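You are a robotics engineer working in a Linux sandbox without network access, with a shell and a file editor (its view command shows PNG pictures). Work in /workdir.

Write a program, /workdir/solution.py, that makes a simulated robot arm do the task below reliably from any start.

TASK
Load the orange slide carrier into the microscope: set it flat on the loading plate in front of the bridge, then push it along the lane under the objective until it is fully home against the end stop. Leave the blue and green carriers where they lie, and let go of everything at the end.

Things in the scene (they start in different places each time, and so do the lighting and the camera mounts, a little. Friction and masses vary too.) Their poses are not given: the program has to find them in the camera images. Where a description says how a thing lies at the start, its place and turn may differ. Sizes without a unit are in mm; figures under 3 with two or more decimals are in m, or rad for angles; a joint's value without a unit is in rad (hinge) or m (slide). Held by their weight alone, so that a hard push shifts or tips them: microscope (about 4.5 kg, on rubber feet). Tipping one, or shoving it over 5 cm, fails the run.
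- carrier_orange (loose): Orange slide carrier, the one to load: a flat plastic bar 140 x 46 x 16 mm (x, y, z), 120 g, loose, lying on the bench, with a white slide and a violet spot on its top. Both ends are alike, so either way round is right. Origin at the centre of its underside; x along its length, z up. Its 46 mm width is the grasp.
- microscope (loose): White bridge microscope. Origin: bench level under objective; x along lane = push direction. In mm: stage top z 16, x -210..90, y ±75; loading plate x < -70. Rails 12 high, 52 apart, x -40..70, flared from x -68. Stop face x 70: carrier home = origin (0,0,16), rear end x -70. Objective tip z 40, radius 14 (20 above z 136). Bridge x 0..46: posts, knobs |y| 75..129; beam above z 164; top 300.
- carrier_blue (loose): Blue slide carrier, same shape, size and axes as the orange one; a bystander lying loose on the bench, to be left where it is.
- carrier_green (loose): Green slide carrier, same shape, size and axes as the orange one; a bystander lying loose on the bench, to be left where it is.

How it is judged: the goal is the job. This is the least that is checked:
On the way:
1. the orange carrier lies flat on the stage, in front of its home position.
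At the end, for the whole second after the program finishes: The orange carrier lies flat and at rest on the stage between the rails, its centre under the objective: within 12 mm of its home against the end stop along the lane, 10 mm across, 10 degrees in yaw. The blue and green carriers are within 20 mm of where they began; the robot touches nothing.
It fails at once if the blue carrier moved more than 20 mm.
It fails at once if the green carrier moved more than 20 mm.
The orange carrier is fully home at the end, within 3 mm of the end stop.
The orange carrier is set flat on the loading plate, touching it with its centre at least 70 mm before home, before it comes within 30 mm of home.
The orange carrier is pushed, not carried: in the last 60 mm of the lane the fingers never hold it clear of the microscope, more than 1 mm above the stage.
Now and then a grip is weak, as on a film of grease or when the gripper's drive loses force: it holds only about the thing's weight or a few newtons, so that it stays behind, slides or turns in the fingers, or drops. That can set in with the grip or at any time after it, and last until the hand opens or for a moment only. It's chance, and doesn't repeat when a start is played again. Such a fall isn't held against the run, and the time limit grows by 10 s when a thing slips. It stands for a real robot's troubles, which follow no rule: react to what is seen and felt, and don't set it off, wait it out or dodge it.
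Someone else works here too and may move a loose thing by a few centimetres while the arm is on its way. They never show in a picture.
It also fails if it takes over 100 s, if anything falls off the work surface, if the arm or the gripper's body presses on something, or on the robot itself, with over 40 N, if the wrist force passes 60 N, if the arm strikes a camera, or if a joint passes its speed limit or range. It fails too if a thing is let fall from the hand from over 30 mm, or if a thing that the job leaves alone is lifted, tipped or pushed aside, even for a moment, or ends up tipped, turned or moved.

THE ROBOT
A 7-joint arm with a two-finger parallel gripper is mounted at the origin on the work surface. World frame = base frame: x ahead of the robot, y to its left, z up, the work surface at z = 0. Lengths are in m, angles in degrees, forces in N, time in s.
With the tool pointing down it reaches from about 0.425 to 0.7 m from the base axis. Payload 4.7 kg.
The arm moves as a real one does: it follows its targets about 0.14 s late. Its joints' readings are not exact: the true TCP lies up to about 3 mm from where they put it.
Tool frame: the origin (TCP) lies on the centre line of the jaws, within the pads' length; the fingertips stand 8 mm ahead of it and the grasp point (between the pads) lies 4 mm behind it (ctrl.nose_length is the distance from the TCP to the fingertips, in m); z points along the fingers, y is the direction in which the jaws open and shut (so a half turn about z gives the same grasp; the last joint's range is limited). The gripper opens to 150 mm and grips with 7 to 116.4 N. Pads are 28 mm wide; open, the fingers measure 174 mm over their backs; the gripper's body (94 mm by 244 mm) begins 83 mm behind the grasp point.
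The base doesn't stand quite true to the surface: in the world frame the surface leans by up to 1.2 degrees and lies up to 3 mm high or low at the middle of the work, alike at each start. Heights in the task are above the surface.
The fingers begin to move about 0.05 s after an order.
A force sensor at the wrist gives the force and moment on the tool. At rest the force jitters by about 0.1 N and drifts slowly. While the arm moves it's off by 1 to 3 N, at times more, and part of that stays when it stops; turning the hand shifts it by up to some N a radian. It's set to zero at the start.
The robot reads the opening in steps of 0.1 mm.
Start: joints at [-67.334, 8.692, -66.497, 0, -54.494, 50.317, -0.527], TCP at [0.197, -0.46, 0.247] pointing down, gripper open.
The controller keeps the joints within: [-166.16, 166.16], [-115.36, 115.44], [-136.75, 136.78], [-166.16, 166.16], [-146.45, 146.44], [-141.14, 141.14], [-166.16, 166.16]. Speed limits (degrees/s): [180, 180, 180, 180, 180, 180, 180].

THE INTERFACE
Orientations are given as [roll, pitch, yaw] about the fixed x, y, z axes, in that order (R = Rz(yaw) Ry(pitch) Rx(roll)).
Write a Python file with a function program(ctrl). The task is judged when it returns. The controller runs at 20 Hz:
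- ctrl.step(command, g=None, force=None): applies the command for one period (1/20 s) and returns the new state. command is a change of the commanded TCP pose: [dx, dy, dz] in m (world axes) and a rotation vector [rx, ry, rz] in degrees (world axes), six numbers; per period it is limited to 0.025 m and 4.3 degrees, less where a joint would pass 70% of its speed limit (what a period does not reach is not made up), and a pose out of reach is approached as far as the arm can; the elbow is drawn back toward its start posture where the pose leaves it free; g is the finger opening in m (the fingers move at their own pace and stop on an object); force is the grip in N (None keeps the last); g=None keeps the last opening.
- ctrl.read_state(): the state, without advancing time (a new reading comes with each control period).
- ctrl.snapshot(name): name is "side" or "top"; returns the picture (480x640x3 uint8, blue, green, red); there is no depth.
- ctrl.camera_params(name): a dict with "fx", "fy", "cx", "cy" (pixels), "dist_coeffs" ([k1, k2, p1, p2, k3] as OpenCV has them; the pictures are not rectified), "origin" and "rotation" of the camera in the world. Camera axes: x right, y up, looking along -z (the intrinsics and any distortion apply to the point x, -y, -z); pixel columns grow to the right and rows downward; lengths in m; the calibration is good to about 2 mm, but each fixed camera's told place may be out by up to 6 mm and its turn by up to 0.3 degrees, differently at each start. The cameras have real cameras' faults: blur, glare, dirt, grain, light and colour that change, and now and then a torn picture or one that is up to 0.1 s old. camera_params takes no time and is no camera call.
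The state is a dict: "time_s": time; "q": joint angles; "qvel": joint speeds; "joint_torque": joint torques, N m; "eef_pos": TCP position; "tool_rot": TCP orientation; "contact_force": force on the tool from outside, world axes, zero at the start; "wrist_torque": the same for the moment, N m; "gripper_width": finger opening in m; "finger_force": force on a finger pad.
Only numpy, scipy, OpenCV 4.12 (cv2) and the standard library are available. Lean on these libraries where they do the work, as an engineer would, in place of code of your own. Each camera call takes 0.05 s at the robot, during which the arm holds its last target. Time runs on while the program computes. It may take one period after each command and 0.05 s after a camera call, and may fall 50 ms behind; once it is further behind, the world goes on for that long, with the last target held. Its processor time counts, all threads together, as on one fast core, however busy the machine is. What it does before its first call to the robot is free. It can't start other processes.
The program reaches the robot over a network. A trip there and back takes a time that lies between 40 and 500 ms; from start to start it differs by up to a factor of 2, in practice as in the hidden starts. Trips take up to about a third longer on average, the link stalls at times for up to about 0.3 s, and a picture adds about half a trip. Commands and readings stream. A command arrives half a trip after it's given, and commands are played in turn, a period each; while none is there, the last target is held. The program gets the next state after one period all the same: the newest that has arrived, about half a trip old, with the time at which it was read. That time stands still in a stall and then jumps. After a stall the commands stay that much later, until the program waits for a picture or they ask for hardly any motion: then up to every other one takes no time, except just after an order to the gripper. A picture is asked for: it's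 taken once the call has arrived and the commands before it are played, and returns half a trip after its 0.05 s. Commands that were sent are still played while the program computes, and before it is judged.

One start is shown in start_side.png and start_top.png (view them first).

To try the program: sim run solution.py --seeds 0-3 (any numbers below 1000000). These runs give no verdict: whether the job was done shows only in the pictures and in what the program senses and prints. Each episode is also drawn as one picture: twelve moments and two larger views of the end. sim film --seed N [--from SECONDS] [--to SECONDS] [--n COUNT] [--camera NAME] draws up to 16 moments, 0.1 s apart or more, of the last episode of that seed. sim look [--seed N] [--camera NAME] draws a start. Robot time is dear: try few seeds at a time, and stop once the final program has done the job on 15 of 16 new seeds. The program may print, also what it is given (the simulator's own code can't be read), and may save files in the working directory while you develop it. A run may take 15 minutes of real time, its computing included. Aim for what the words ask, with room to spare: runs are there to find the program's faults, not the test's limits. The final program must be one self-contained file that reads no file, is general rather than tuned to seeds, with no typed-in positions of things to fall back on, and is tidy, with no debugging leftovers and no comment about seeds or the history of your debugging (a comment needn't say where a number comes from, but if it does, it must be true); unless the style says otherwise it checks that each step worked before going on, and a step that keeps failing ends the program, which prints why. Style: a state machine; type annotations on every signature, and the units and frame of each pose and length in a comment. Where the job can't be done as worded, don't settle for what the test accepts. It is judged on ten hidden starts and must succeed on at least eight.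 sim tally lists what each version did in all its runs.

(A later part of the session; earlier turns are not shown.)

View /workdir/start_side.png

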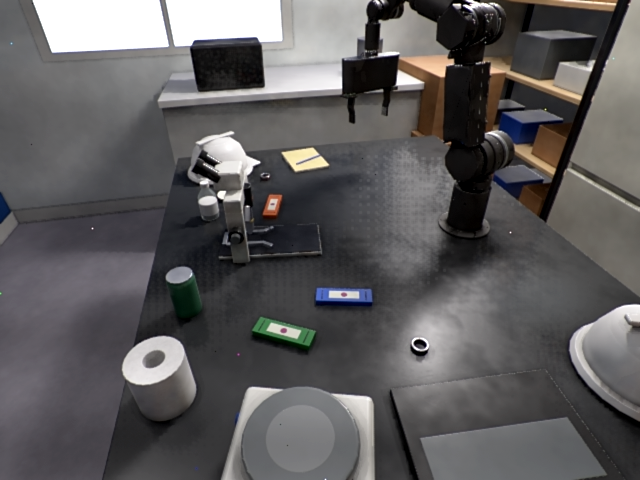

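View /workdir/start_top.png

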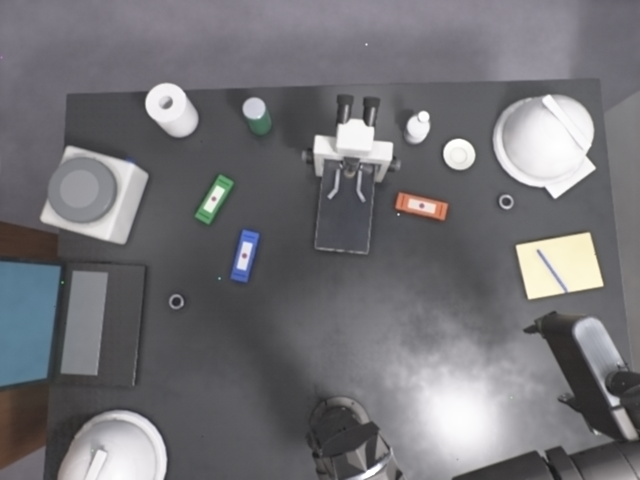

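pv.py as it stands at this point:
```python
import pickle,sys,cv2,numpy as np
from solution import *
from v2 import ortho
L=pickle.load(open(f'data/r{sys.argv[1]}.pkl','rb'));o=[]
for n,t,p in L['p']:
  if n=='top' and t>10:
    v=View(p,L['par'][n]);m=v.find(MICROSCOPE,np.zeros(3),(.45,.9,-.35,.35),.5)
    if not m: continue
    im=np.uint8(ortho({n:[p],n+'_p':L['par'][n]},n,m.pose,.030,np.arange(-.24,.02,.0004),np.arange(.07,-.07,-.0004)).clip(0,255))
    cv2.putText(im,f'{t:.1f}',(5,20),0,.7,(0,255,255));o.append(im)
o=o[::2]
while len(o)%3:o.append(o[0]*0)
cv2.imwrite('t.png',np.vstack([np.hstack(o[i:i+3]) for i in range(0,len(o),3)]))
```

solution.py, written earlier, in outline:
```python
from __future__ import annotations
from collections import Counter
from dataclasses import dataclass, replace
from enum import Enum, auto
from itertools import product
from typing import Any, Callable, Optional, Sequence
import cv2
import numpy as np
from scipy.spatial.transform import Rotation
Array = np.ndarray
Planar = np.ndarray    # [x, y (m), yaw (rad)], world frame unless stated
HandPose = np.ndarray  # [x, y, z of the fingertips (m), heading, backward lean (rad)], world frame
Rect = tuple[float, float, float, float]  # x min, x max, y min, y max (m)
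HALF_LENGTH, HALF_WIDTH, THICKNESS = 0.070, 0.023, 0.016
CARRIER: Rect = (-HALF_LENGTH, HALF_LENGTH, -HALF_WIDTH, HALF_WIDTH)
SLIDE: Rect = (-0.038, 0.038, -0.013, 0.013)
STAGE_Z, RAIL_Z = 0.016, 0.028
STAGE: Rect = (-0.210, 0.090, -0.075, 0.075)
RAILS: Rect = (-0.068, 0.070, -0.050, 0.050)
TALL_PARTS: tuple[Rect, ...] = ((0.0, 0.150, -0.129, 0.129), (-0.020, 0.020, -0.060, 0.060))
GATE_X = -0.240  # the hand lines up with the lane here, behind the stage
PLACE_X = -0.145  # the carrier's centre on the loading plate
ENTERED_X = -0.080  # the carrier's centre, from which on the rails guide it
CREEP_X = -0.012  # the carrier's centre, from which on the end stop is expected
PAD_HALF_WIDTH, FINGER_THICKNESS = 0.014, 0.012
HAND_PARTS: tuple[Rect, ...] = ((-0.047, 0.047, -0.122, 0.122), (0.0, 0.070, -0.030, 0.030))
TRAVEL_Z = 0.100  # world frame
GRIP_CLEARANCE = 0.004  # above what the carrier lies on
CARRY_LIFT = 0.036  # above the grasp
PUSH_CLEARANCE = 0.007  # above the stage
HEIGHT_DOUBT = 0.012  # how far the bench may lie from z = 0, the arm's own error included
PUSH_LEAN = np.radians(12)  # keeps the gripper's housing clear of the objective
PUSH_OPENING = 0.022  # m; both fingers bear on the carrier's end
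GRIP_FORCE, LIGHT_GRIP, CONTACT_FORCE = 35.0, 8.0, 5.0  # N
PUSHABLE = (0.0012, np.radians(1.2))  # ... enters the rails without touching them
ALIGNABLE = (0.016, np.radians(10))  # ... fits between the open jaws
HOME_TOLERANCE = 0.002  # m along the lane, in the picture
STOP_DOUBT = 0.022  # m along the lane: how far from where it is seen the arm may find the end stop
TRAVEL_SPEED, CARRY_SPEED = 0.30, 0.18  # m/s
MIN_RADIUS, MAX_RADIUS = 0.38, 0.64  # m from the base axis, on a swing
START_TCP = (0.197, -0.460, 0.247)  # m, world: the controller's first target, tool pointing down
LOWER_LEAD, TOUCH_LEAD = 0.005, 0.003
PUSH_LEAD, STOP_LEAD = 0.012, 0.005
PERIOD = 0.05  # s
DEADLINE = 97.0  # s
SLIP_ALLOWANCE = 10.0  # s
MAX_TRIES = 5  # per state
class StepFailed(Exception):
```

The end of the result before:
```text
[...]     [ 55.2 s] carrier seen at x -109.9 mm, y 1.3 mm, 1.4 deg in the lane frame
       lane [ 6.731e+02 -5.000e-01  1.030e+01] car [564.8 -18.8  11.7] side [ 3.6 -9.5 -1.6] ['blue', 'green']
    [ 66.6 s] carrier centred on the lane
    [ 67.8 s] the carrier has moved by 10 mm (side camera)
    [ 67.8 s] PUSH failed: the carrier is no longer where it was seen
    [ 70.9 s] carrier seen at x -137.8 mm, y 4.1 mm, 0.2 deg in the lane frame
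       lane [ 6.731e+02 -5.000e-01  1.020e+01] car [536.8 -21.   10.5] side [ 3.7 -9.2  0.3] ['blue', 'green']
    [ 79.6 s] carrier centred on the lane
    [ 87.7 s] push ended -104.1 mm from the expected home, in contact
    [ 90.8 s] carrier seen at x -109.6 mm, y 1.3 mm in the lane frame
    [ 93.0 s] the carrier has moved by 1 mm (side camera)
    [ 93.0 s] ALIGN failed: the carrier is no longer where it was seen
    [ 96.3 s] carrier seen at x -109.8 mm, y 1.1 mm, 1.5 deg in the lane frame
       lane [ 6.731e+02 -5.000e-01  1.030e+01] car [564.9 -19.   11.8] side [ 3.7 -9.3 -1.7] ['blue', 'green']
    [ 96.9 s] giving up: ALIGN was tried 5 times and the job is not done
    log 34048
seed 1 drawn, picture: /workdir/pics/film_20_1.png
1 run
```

```bash
cd /workdir; cat > an.py <<'E'
import pickle,sys,numpy as np
from solution import *
L=pickle.load(open(f'data/r{sys.argv[1]}.pkl','rb'));a,b,k=map(float,sys.argv[2:5])
lane=View(L['p'][0][2],L['par']['top']).find(MICROSCOPE,np.zeros(3),(.45,.9,-.35,.35),.5).pose
for i,(c,g,f,s) in enumerate(L['s']):
  if a<=s['time_s']<=b and i%int(k)==0:
    R=Rotation.from_euler('xyz',s['tool_rot'],degrees=True);tip=s['eef_pos']+R.apply([0,0,.008])
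    h,p,r=(Rotation.from_euler('z',-lane[2])*R*Arm.HAND_TO_TOOL.inv()).as_euler('ZYX',degrees=True)
    x,y=to_local(lane,tip[:2])*1e3;F=to_local(np.array([0,0,lane[2]]),s['contact_force'][:2])
    print(f"{s['time_s']:.2f} x{x:7.1f} y{y:6.1f} z{tip[2]*1e3:5.1f} h{h:6.2f} p{p:6.1f} r{r:5.2f} F {F[0]:5.1f} {F[1]:5.1f} {s['contact_force'][2]:5.1f} Mz{s['wrist_torque'][2]:6.3f} w{s['gripper_width']*1e3:.1f} ff{s['finger_force']:.1f} q1 {s['q'][0]:.2f} q7 {s['q'][6]:.2f}")
E
python3 an.py 35218 38.5 54.3 5; echo; python3 an.py 34572 57 57.3 3;echo; python3 an.py 34572 66 76.3 5; echo; python3 an.py 34572 84 88 4; python3 pv.py 34572; cp t.png s.png; python3 pv.py 35218;python3 -c "
import cv2,numpy as np;cv2.imwrite('t.png',np.vstack([cv2.imread('s.png'),cv2.imread('t.png')]))"
```

View /workdir/t.png

```text
38.54 x -175.4 y   0.3 z 31.4 h  0.32 p   0.1 r 0.02 F  -0.7  -2.6   1.9 Mz-0.051 w47.4 ff34.8 q1 -2.37 q7 2.33
38.79 x -174.7 y  -0.0 z 29.5 h  0.33 p   0.0 r-0.02 F  -0.5  -1.7   2.4 Mz-0.046 w47.4 ff34.8 q1 -2.37 q7 2.33
39.05 x -174.7 y  -0.0 z 26.6 h  0.33 p   0.0 r-0.01 F  -0.2  -1.6   2.3 Mz-0.046 w47.4 ff34.8 q1 -2.38 q7 2.33
39.27 x -174.7 y  -0.0 z 24.7 h  0.33 p   0.0 r-0.02 F  -0.1  -2.2   2.5 Mz-0.048 w47.4 ff34.8 q1 -2.38 q7 2.33
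39.54 x -174.6 y  -0.0 z 23.5 h  0.33 p  -0.0 r-0.02 F  -0.2  -1.8   2.7 Mz-0.054 w47.4 ff34.8 q1 -2.38 q7 2.33
39.81 x -174.6 y  -0.0 z 21.7 h  0.33 p  -0.0 r-0.02 F  -0.4  -1.8   2.4 Mz-0.051 w47.4 ff34.8 q1 -2.38 q7 2.33
40.04 x -174.5 y  -0.0 z 20.4 h  0.33 p  -0.0 r-0.01 F  -0.7  -2.3   4.7 Mz-0.044 w47.4 ff34.8 q1 -2.38 q7 2.33
40.31 x -173.9 y   0.0 z 20.1 h  0.43 p  -0.1 r-0.01 F  -1.5  -2.4  12.4 Mz-0.040 w47.4 ff34.8 q1 -2.38 q7 2.23
40.55 x -173.5 y   0.0 z 20.0 h  0.53 p  -0.1 r-0.01 F  -2.7  -2.0  18.4 Mz-0.033 w47.4 ff34.8 q1 -2.38 q7 2.13
40.81 x -172.6 y   0.0 z 18.3 h  0.51 p  -0.3 r-0.00 F   0.4  -2.4   1.9 Mz-0.057 w53.5 ff0.0 q1 -2.38 q7 2.15
41.04 x -173.4 y   0.1 z 19.4 h  0.49 p  -0.2 r-0.01 F   0.2  -1.9   5.3 Mz-0.052 w75.7 ff0.0 q1 -2.37 q7 2.18
41.31 x -174.0 y   0.0 z 19.1 h  0.38 p  -0.1 r-0.01 F   0.0  -2.1   4.5 Mz-0.043 w76.0 ff0.0 q1 -2.37 q7 2.28
41.56 x -175.6 y  -0.1 z 18.8 h  0.35 p   0.2 r-0.02 F  -0.2  -2.0   3.3 Mz-0.045 w76.0 ff0.0 q1 -2.38 q7 2.31
41.78 x -174.4 y  -0.0 z 18.8 h  0.34 p  -0.0 r-0.01 F   0.7  -2.2   4.4 Mz-0.050 w76.0 ff0.0 q1 -2.38 q7 2.33
42.04 x -175.0 y  -0.1 z 16.8 h  0.20 p   0.1 r-0.02 F  -0.5  -1.7   8.4 Mz-0.055 w76.0 ff2.5 q1 -2.38 q7 2.47
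42.27 x -174.9 y  -0.1 z 16.7 h  0.10 p   0.1 r-0.02 F  -1.1  -1.4  11.3 Mz-0.058 w76.0 ff4.1 q1 -2.37 q7 2.56
42.55 x -175.2 y  -0.1 z 16.9 h  0.37 p   0.0 r-0.02 F  -0.2  -1.3   2.5 Mz 0.002 w76.0 ff0.0 q1 -2.38 q7 2.29
42.81 x -176.6 y  -0.1 z 56.2 h  0.21 p   0.3 r-0.03 F  -1.3  -1.6   3.0 Mz-0.044 w76.0 ff0.0 q1 -2.38 q7 2.45
43.05 x -173.6 y  -0.0 z 94.4 h  0.28 p  -0.2 r-0.01 F   1.0  -0.8   4.5 Mz-0.051 w76.0 ff0.0 q1 -2.38 q7 2.38
43.30 x -176.4 y  -8.3 z102.7 h -0.43 p  -0.3 r 0.05 F   0.5   5.0   5.2 Mz-0.035 w76.0 ff0.0 q1 -3.32 q7 2.15
43.56 x -191.5 y -63.1 z102.7 h -5.83 p  -0.6 r 0.00 F   1.3  -1.1   3.0 Mz-0.036 w76.0 ff0.0 q1 -9.38 q7 1.49
43.80 x -221.6 y-125.9 z103.0 h-12.68 p  -0.6 r-0.01 F   0.4  -0.9   4.0 Mz-0.045 w76.0 ff0.0 q1 -17.00 q7 0.71
44.04 x -262.0 y-187.0 z103.2 h-20.25 p  -0.6 r-0.14 F  -0.7  -0.9   4.0 Mz-0.032 w76.0 ff0.0 q1 -25.28 q7 0.02
45.86 x -309.3 y-228.8 z 99.5 h-26.81 p   0.0 r-0.02 F   0.4  -1.1   3.6 Mz-0.018 w76.0 ff0.0 q1 -32.65 q7 -0.81
46.12 x -309.2 y-228.7 z 99.5 h-26.79 p   0.0 r-0.02 F  -0.0  -1.4   3.5 Mz-0.025 w76.0 ff0.0 q1 -32.64 q7 -0.81
46.34 x -305.7 y-220.0 z 97.5 h-25.62 p  -0.3 r-0.03 F   0.0  -3.3   3.8 Mz-0.035 w37.8 ff0.0 q1 -31.41 q7 -0.75
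46.59 x -287.7 y-182.6 z 90.1 h-20.81 p  -2.5 r-0.03 F   1.1  -2.3   3.9 Mz-0.048 w22.0 ff0.0 q1 -26.01 q7 -0.17
46.85 x -266.3 y-117.2 z 77.8 h-12.95 p  -5.8 r 0.08 F   1.0  -1.8   1.6 Mz-0.062 w22.0 ff0.0 q1 -17.10 q7 0.89
47.55 x -253.0 y   3.3 z 56.4 h  1.07 p -11.9 r 0.05 F  -0.5  -2.3   3.2 Mz-0.084 w22.0 ff0.0 q1 -0.92 q7 3.22
47.82 x -252.3 y   1.0 z 56.3 h  0.84 p -12.0 r-0.03 F  -0.6  -2.0   3.3 Mz-0.082 w22.0 ff0.0 q1 -1.13 q7 3.28
48.04 x -250.9 y  -1.0 z 47.6 h  0.59 p -12.3 r-0.03 F   1.0  -2.0   3.1 Mz-0.092 w22.0 ff0.0 q1 -1.37 q7 3.32
48.29 x -251.6 y  -2.3 z 39.3 h  0.45 p -12.1 r-0.06 F  -0.5  -2.4   3.3 Mz-0.107 w22.0 ff0.0 q1 -1.52 q7 3.34
48.57 x -251.7 y  -0.2 z 38.6 h  0.71 p -12.1 r-0.05 F  -1.0  -2.4   3.5 Mz-0.096 w22.0 ff0.0 q1 -1.25 q7 3.34
48.82 x -251.5 y   0.6 z 38.4 h  0.81 p -12.1 r-0.05 F  -0.8  -2.4   3.5 Mz-0.101 w22.0 ff0.0 q1 -1.16 q7 3.34
49.07 x -251.2 y   0.7 z 38.3 h  0.81 p -12.2 r-0.05 F  -0.8  -1.9   3.3 Mz-0.110 w22.0 ff0.0 q1 -1.15 q7 3.35
49.31 x -252.2 y   0.6 z 35.7 h  0.81 p -12.0 r-0.05 F  -0.7  -2.3   2.9 Mz-0.094 w22.0 ff0.0 q1 -1.15 q7 3.35
49.56 x -253.4 y   0.6 z 32.7 h  0.81 p -11.8 r-0.06 F  -0.7  -2.1   3.5 Mz-0.094 w22.0 ff0.0 q1 -1.15 q7 3.35
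49.80 x -252.8 y   0.6 z 30.2 h  0.82 p -11.9 r-0.06 F  -0.7  -2.0   4.1 Mz-0.099 w22.0 ff0.0 q1 -1.15 q7 3.35
50.06 x -252.4 y   0.7 z 27.4 h  0.81 p -12.0 r-0.05 F  -0.6  -1.9   3.4 Mz-0.098 w22.0 ff0.0 q1 -1.15 q7 3.37
50.30 x -252.3 y   0.7 z 24.8 h  0.81 p -12.0 r-0.04 F  -0.8  -1.8   3.4 Mz-0.099 w22.0 ff0.0 q1 -1.15 q7 3.37
50.56 x -252.2 y   0.7 z 23.4 h  0.81 p -12.0 r-0.04 F  -0.5  -1.7   3.2 Mz-0.083 w22.0 ff0.0 q1 -1.15 q7 3.38
50.81 x -252.5 y   0.7 z 19.4 h  0.81 p -11.6 r-0.06 F  -0.9  -1.9   3.1 Mz-0.097 w22.0 ff0.0 q1 -1.15 q7 3.38
51.06 x -243.2 y   1.4 z 21.9 h  0.89 p -12.0 r-0.06 F  -0.7  -2.6   2.8 Mz-0.092 w22.0 ff0.0 q1 -1.15 q7 3.30
51.28 x -240.1 y   0.9 z 22.8 h  0.87 p -12.0 r-0.07 F  -1.3  -1.8   3.6 Mz-0.095 w22.0 ff0.0 q1 -1.22 q7 3.25
51.56 x -233.3 y   0.4 z 23.2 h  0.82 p -12.0 r-0.08 F  -0.9  -1.6   3.2 Mz-0.094 w22.0 ff0.0 q1 -1.35 q7 3.17
51.81 x -227.3 y   0.2 z 23.2 h  0.82 p -12.0 r-0.10 F  -1.1  -1.8   2.7 Mz-0.094 w22.0 ff0.0 q1 -1.42 q7 3.11
52.07 x -220.8 y   0.1 z 23.2 h  0.83 p -12.0 r-0.11 F  -1.4  -2.2   3.4 Mz-0.100 w22.0 ff0.1 q1 -1.48 q7 3.04
52.31 x -214.7 y   0.1 z 23.2 h  0.84 p -12.0 r-0.13 F  -0.8  -1.8   2.3 Mz-0.094 w22.0 ff0.1 q1 -1.53 q7 2.98
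52.55 x -208.5 y  -0.0 z 23.2 h  0.85 p -12.0 r-0.14 F  -1.0  -2.6   3.0 Mz-0.090 w22.0 ff0.1 q1 -1.59 q7 2.92
52.77 x -202.9 y   0.4 z 23.3 h  0.81 p -12.0 r-0.07 F  -1.0  -1.9   3.6 Mz-0.107 w22.0 ff0.1 q1 -1.63 q7 2.87
53.06 x -196.3 y   0.6 z 23.3 h  0.81 p -12.0 r-0.06 F  -1.1  -2.5   2.7 Mz-0.096 w22.0 ff0.1 q1 -1.69 q7 2.80
53.31 x -190.2 y   0.6 z 23.2 h  0.80 p -12.0 r-0.05 F  -0.6  -2.1   3.5 Mz-0.091 w22.0 ff0.1 q1 -1.74 q7 2.75
53.55 x -189.1 y   0.2 z 22.2 h  0.85 p -11.3 r-0.11 F -12.1  -2.8  14.4 Mz-0.079 w22.0 ff5.7 q1 -1.79 q7 2.66
53.80 x -188.6 y  -0.1 z 21.3 h  0.88 p -10.6 r-0.15 F -20.0  -3.0  22.9 Mz-0.029 w22.0 ff9.9 q1 -1.82 q7 2.59
54.00 x -189.2 y  -0.2 z 22.4 h  0.87 p -11.2 r-0.12 F  -4.3  -2.8   1.6 Mz-0.071 w22.0 ff2.1 q1 -1.83 q7 2.60

57.13 x -188.1 y   0.3 z 19.0 h  0.52 p  -0.2 r-0.02 F   2.7  -1.2   1.6 Mz 0.035 w73.9 ff0.0 q1 -2.81 q7 -6.73
57.27 x -188.1 y   0.3 z 19.2 h  0.38 p  -0.2 r-0.02 F   2.6  -1.6   2.7 Mz 0.043 w75.9 ff0.0 q1 -2.81 q7 -6.59

66.18 x -146.4 y   3.3 z 28.8 h  0.58 p  -0.0 r 0.00 F   1.3  -1.2   3.7 Mz 0.030 w100.0 ff0.0 q1 -2.03 q7 -6.01
66.44 x -146.4 y   3.3 z 26.0 h  0.58 p   0.0 r 0.00 F   1.2  -0.5   3.8 Mz 0.028 w100.0 ff0.0 q1 -2.03 q7 -6.01
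66.68 x -146.4 y   3.3 z 23.7 h  0.58 p   0.0 r 0.00 F   1.2  -1.2   3.7 Mz 0.032 w100.0 ff0.0 q1 -2.04 q7 -6.01
66.93 x -146.5 y   3.3 z 21.6 h  0.58 p   0.0 r 0.01 F   1.3  -1.1   3.7 Mz 0.032 w100.0 ff0.0 q1 -2.04 q7 -6.01
67.18 x -146.4 y   3.3 z 21.4 h  0.58 p  -0.0 r 0.00 F   1.3  -1.1   4.0 Mz 0.033 w65.4 ff0.0 q1 -2.04 q7 -6.01
67.43 x -146.3 y   3.3 z 21.4 h  0.57 p  -0.0 r 0.00 F   1.3  -1.3   3.9 Mz 0.032 w45.7 ff35.0 q1 -2.03 q7 -6.00
67.67 x -146.3 y   3.3 z 21.4 h  0.57 p  -0.0 r 0.00 F   1.5  -1.3   4.1 Mz 0.034 w45.7 ff35.0 q1 -2.04 q7 -6.00
67.92 x -146.3 y   3.3 z 21.4 h  0.57 p  -0.0 r 0.00 F   1.4  -1.1   4.3 Mz 0.029 w45.7 ff35.0 q1 -2.04 q7 -6.00
68.18 x -146.3 y   3.3 z 21.3 h  0.57 p  -0.0 r 0.00 F   1.4  -1.0   3.6 Mz 0.031 w75.2 ff0.0 q1 -2.03 q7 -6.00
68.43 x -146.1 y   3.3 z 21.3 h  0.57 p  -0.1 r-0.00 F   1.7  -1.2   4.0 Mz 0.034 w76.0 ff0.0 q1 -2.03 q7 -6.00
68.67 x -151.7 y   3.8 z 23.7 h  0.57 p   0.8 r 0.09 F   1.0  -0.2   1.5 Mz 0.035 w76.0 ff0.0 q1 -2.04 q7 -6.00
68.92 x -144.0 y   3.1 z 52.5 h  0.57 p  -0.3 r-0.03 F   2.1  -1.6   5.1 Mz 0.029 w76.0 ff0.0 q1 -2.03 q7 -6.00
69.18 x -146.6 y   3.3 z 56.2 h  0.57 p  -0.1 r-0.00 F   2.5  -0.4   1.5 Mz 0.033 w71.3 ff0.0 q1 -2.04 q7 -6.00
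69.90 x -252.4 y   3.1 z 60.6 h  0.79 p -12.0 r-0.21 F   1.3  -1.2   3.6 Mz 0.030 w22.0 ff0.0 q1 -5.03 q7 -9.70
70.17 x -254.2 y   3.2 z 57.0 h  0.63 p -12.0 r-0.09 F   1.2  -2.1   4.2 Mz 0.031 w22.0 ff0.0 q1 -5.18 q7 -9.76
70.42 x -255.8 y   3.4 z 43.0 h  0.59 p -11.9 r-0.05 F   1.6  -0.8   2.7 Mz 0.028 w22.0 ff0.0 q1 -5.22 q7 -9.85
70.67 x -254.5 y   3.2 z 39.0 h  0.58 p -12.0 r-0.06 F   0.9  -1.2   4.0 Mz 0.034 w22.0 ff0.0 q1 -5.22 q7 -9.87
70.91 x -253.8 y   3.1 z 38.7 h  0.58 p -12.1 r-0.07 F   1.4  -1.3   4.0 Mz 0.024 w22.0 ff0.0 q1 -5.22 q7 -9.87
71.17 x -253.4 y   3.0 z 38.6 h  0.58 p -12.2 r-0.08 F   1.6  -1.3   3.8 Mz 0.025 w22.0 ff0.0 q1 -5.22 q7 -9.87
71.40 x -254.0 y   3.1 z 37.3 h  0.57 p -12.1 r-0.07 F   1.8  -1.5   3.5 Mz 0.031 w22.0 ff0.0 q1 -5.22 q7 -9.87
71.67 x -255.1 y   3.2 z 34.1 h  0.58 p -11.9 r-0.05 F   1.6  -0.8   4.1 Mz 0.027 w22.0 ff0.0 q1 -5.22 q7 -9.90
71.91 x -255.5 y   3.2 z 31.8 h  0.58 p -11.8 r-0.04 F   1.2  -1.2   3.9 Mz 0.028 w22.0 ff0.0 q1 -5.22 q7 -9.91
72.15 x -254.7 y   3.4 z 29.5 h  0.55 p -12.0 r-0.01 F   1.5  -0.7   3.6 Mz 0.025 w22.0 ff0.0 q1 -5.22 q7 -9.92
72.40 x -254.5 y   3.4 z 26.8 h  0.56 p -12.0 r-0.03 F   1.4  -1.0   4.3 Mz 0.026 w22.0 ff0.0 q1 -5.22 q7 -9.94
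72.67 x -254.4 y   3.3 z 24.2 h  0.56 p -12.0 r-0.04 F   1.5  -1.5   3.8 Mz 0.031 w22.0 ff0.0 q1 -5.22 q7 -9.96
72.92 x -254.1 y   3.2 z 22.4 h  0.56 p -11.9 r-0.03 F   1.4  -1.5   3.7 Mz 0.033 w22.0 ff0.0 q1 -5.22 q7 -9.96
73.17 x -249.4 y   2.9 z 20.6 h  0.46 p -11.9 r 0.01 F   1.7  -1.3   4.3 Mz 0.018 w22.0 ff0.0 q1 -5.16 q7 -9.82
73.42 x -242.9 y   3.5 z 22.8 h  0.52 p -12.0 r 0.02 F   1.0  -1.1   3.5 Mz 0.024 w22.0 ff0.0 q1 -4.97 q7 -9.68
73.67 x -237.7 y   3.9 z 23.3 h  0.54 p -12.0 r 0.04 F   1.6  -0.8   3.2 Mz 0.023 w22.0 ff0.0 q1 -4.82 q7 -9.56
73.92 x -231.2 y   3.6 z 23.3 h  0.56 p -12.0 r-0.01 F   1.7  -1.6   4.2 Mz 0.022 w22.0 ff0.0 q1 -4.67 q7 -9.40
74.17 x -224.8 y   3.3 z 23.3 h  0.57 p -12.0 r-0.04 F   1.1  -0.9   3.7 Mz 0.018 w22.0 ff0.1 q1 -4.54 q7 -9.25
74.42 x -218.1 y   3.3 z 23.3 h  0.58 p -12.0 r-0.05 F   0.8  -1.6   3.8 Mz 0.021 w22.0 ff0.1 q1 -4.40 q7 -9.11
74.67 x -211.7 y   3.3 z 23.3 h  0.58 p -12.0 r-0.05 F   1.2  -1.2   3.6 Mz 0.022 w22.0 ff0.1 q1 -4.28 q7 -8.97
74.92 x -205.0 y   3.3 z 23.4 h  0.58 p -12.0 r-0.05 F   1.4  -0.9   4.1 Mz 0.023 w22.0 ff0.1 q1 -4.15 q7 -8.83
75.17 x -198.7 y   3.2 z 23.4 h  0.58 p -12.0 r-0.05 F   0.9  -1.4   3.7 Mz 0.016 w22.0 ff0.1 q1 -4.03 q7 -8.71
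75.40 x -192.6 y   3.2 z 23.4 h  0.58 p -12.0 r-0.05 F   0.9  -1.1   3.7 Mz 0.022 w22.0 ff0.1 q1 -3.92 q7 -8.59
75.67 x -190.4 y   3.1 z 22.8 h  0.52 p -11.3 r-0.02 F -10.6  -1.3  16.7 Mz 0.018 w22.0 ff6.0 q1 -3.83 q7 -8.39
75.92 x -189.8 y   2.3 z 21.9 h  0.85 p -10.6 r-0.17 F -18.9  -0.6  25.2 Mz 0.085 w22.0 ff10.4 q1 -3.74 q7 -8.52
76.17 x -190.9 y   2.3 z 24.5 h  0.94 p -11.8 r-0.33 F   1.8  -2.3   3.0 Mz-0.010 w22.0 ff0.5 q1 -3.77 q7 -8.64

84.14 x -124.9 y   2.1 z 21.5 h  0.60 p   0.0 r 0.03 F   1.3  -0.8   3.6 Mz 0.027 w100.0 ff0.0 q1 -1.97 q7 -5.98
84.37 x -124.8 y   2.0 z 21.4 h  0.60 p  -0.0 r 0.03 F   1.5  -0.9   3.7 Mz 0.025 w63.7 ff0.0 q1 -1.98 q7 -5.98
84.56 x -124.7 y   2.0 z 21.4 h  0.60 p  -0.0 r 0.03 F   1.2  -0.9   4.1 Mz 0.036 w45.7 ff35.0 q1 -1.98 q7 -5.98
84.77 x -124.7 y   2.0 z 21.3 h  0.65 p  -0.0 r 0.03 F   1.3  -0.8   3.7 Mz 0.035 w46.0 ff2.2 q1 -1.97 q7 -6.02
84.97 x -124.6 y   2.0 z 21.2 h  0.62 p  -0.0 r 0.03 F   1.2  -1.2   3.9 Mz 0.036 w46.0 ff2.1 q1 -1.98 q7 -5.99
85.16 x -124.6 y   2.0 z 21.2 h  0.60 p  -0.0 r 0.02 F   1.1  -0.9   3.8 Mz 0.034 w46.0 ff2.1 q1 -1.98 q7 -5.98
85.36 x -125.3 y   2.0 z 19.4 h  0.60 p  -0.0 r 0.02 F   1.3  -1.5   4.2 Mz 0.028 w46.0 ff2.1 q1 -1.98 q7 -5.98
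85.56 x -131.3 y   2.6 z 19.2 h  0.60 p   0.1 r 0.03 F   2.1  -0.5   3.5 Mz 0.034 w46.0 ff2.2 q1 -1.98 q7 -5.98
85.76 x -138.2 y   3.0 z 20.9 h  0.52 p   0.0 r 0.03 F   2.1  -1.0   4.4 Mz 0.030 w46.0 ff2.1 q1 -2.00 q7 -5.92
85.96 x -146.0 y   2.4 z 21.4 h  0.56 p  -0.0 r 0.03 F   1.5  -1.1   3.8 Mz 0.032 w46.0 ff2.1 q1 -2.14 q7 -6.10
86.17 x -153.0 y   2.0 z 21.5 h  0.56 p  -0.0 r 0.03 F   1.8  -0.6   3.3 Mz 0.045 w46.0 ff2.1 q1 -2.25 q7 -6.22
86.34 x -157.0 y   1.9 z 21.5 h  0.57 p  -0.0 r 0.03 F   1.1  -0.9   4.2 Mz 0.044 w46.0 ff2.1 q1 -2.30 q7 -6.27
86.56 x -158.5 y   1.9 z 21.4 h  0.58 p  -0.0 r 0.03 F   1.5  -1.1   3.7 Mz 0.044 w46.0 ff2.1 q1 -2.32 q7 -6.30
86.76 x -158.6 y   1.9 z 21.4 h  0.58 p  -0.0 r 0.03 F   1.7  -1.2   3.9 Mz 0.034 w46.0 ff2.1 q1 -2.32 q7 -6.30
86.96 x -158.7 y   1.9 z 21.3 h  0.58 p   0.0 r 0.03 F   1.8  -1.2   3.9 Mz 0.039 w73.6 ff0.0 q1 -2.32 q7 -6.30
87.17 x -158.7 y   1.9 z 21.3 h  0.58 p   0.0 r 0.03 F   1.6  -1.0   3.7 Mz 0.039 w76.0 ff0.0 q1 -2.32 q7 -6.30
87.37 x -158.9 y   2.0 z 22.0 h  0.58 p  -0.0 r 0.03 F   1.4  -1.3   3.0 Mz 0.041 w76.0 ff0.0 q1 -2.32 q7 -6.30
87.56 x -166.3 y   2.7 z 34.5 h  0.58 p   1.0 r 0.13 F  -2.3  -1.3   2.6 Mz 0.025 w76.0 ff0.0 q1 -2.32 q7 -6.30
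87.75 x -157.7 y   1.8 z 53.4 h  0.58 p  -0.2 r 0.00 F   1.7  -1.4   4.8 Mz 0.034 w76.0 ff0.0 q1 -2.32 q7 -6.30
87.96 x -158.8 y   1.6 z 55.6 h  0.60 p  -0.0 r-0.03 F   1.3  -1.2   3.2 Mz 0.030 w76.0 ff0.0 q1 -2.32 q7 -6.32
```

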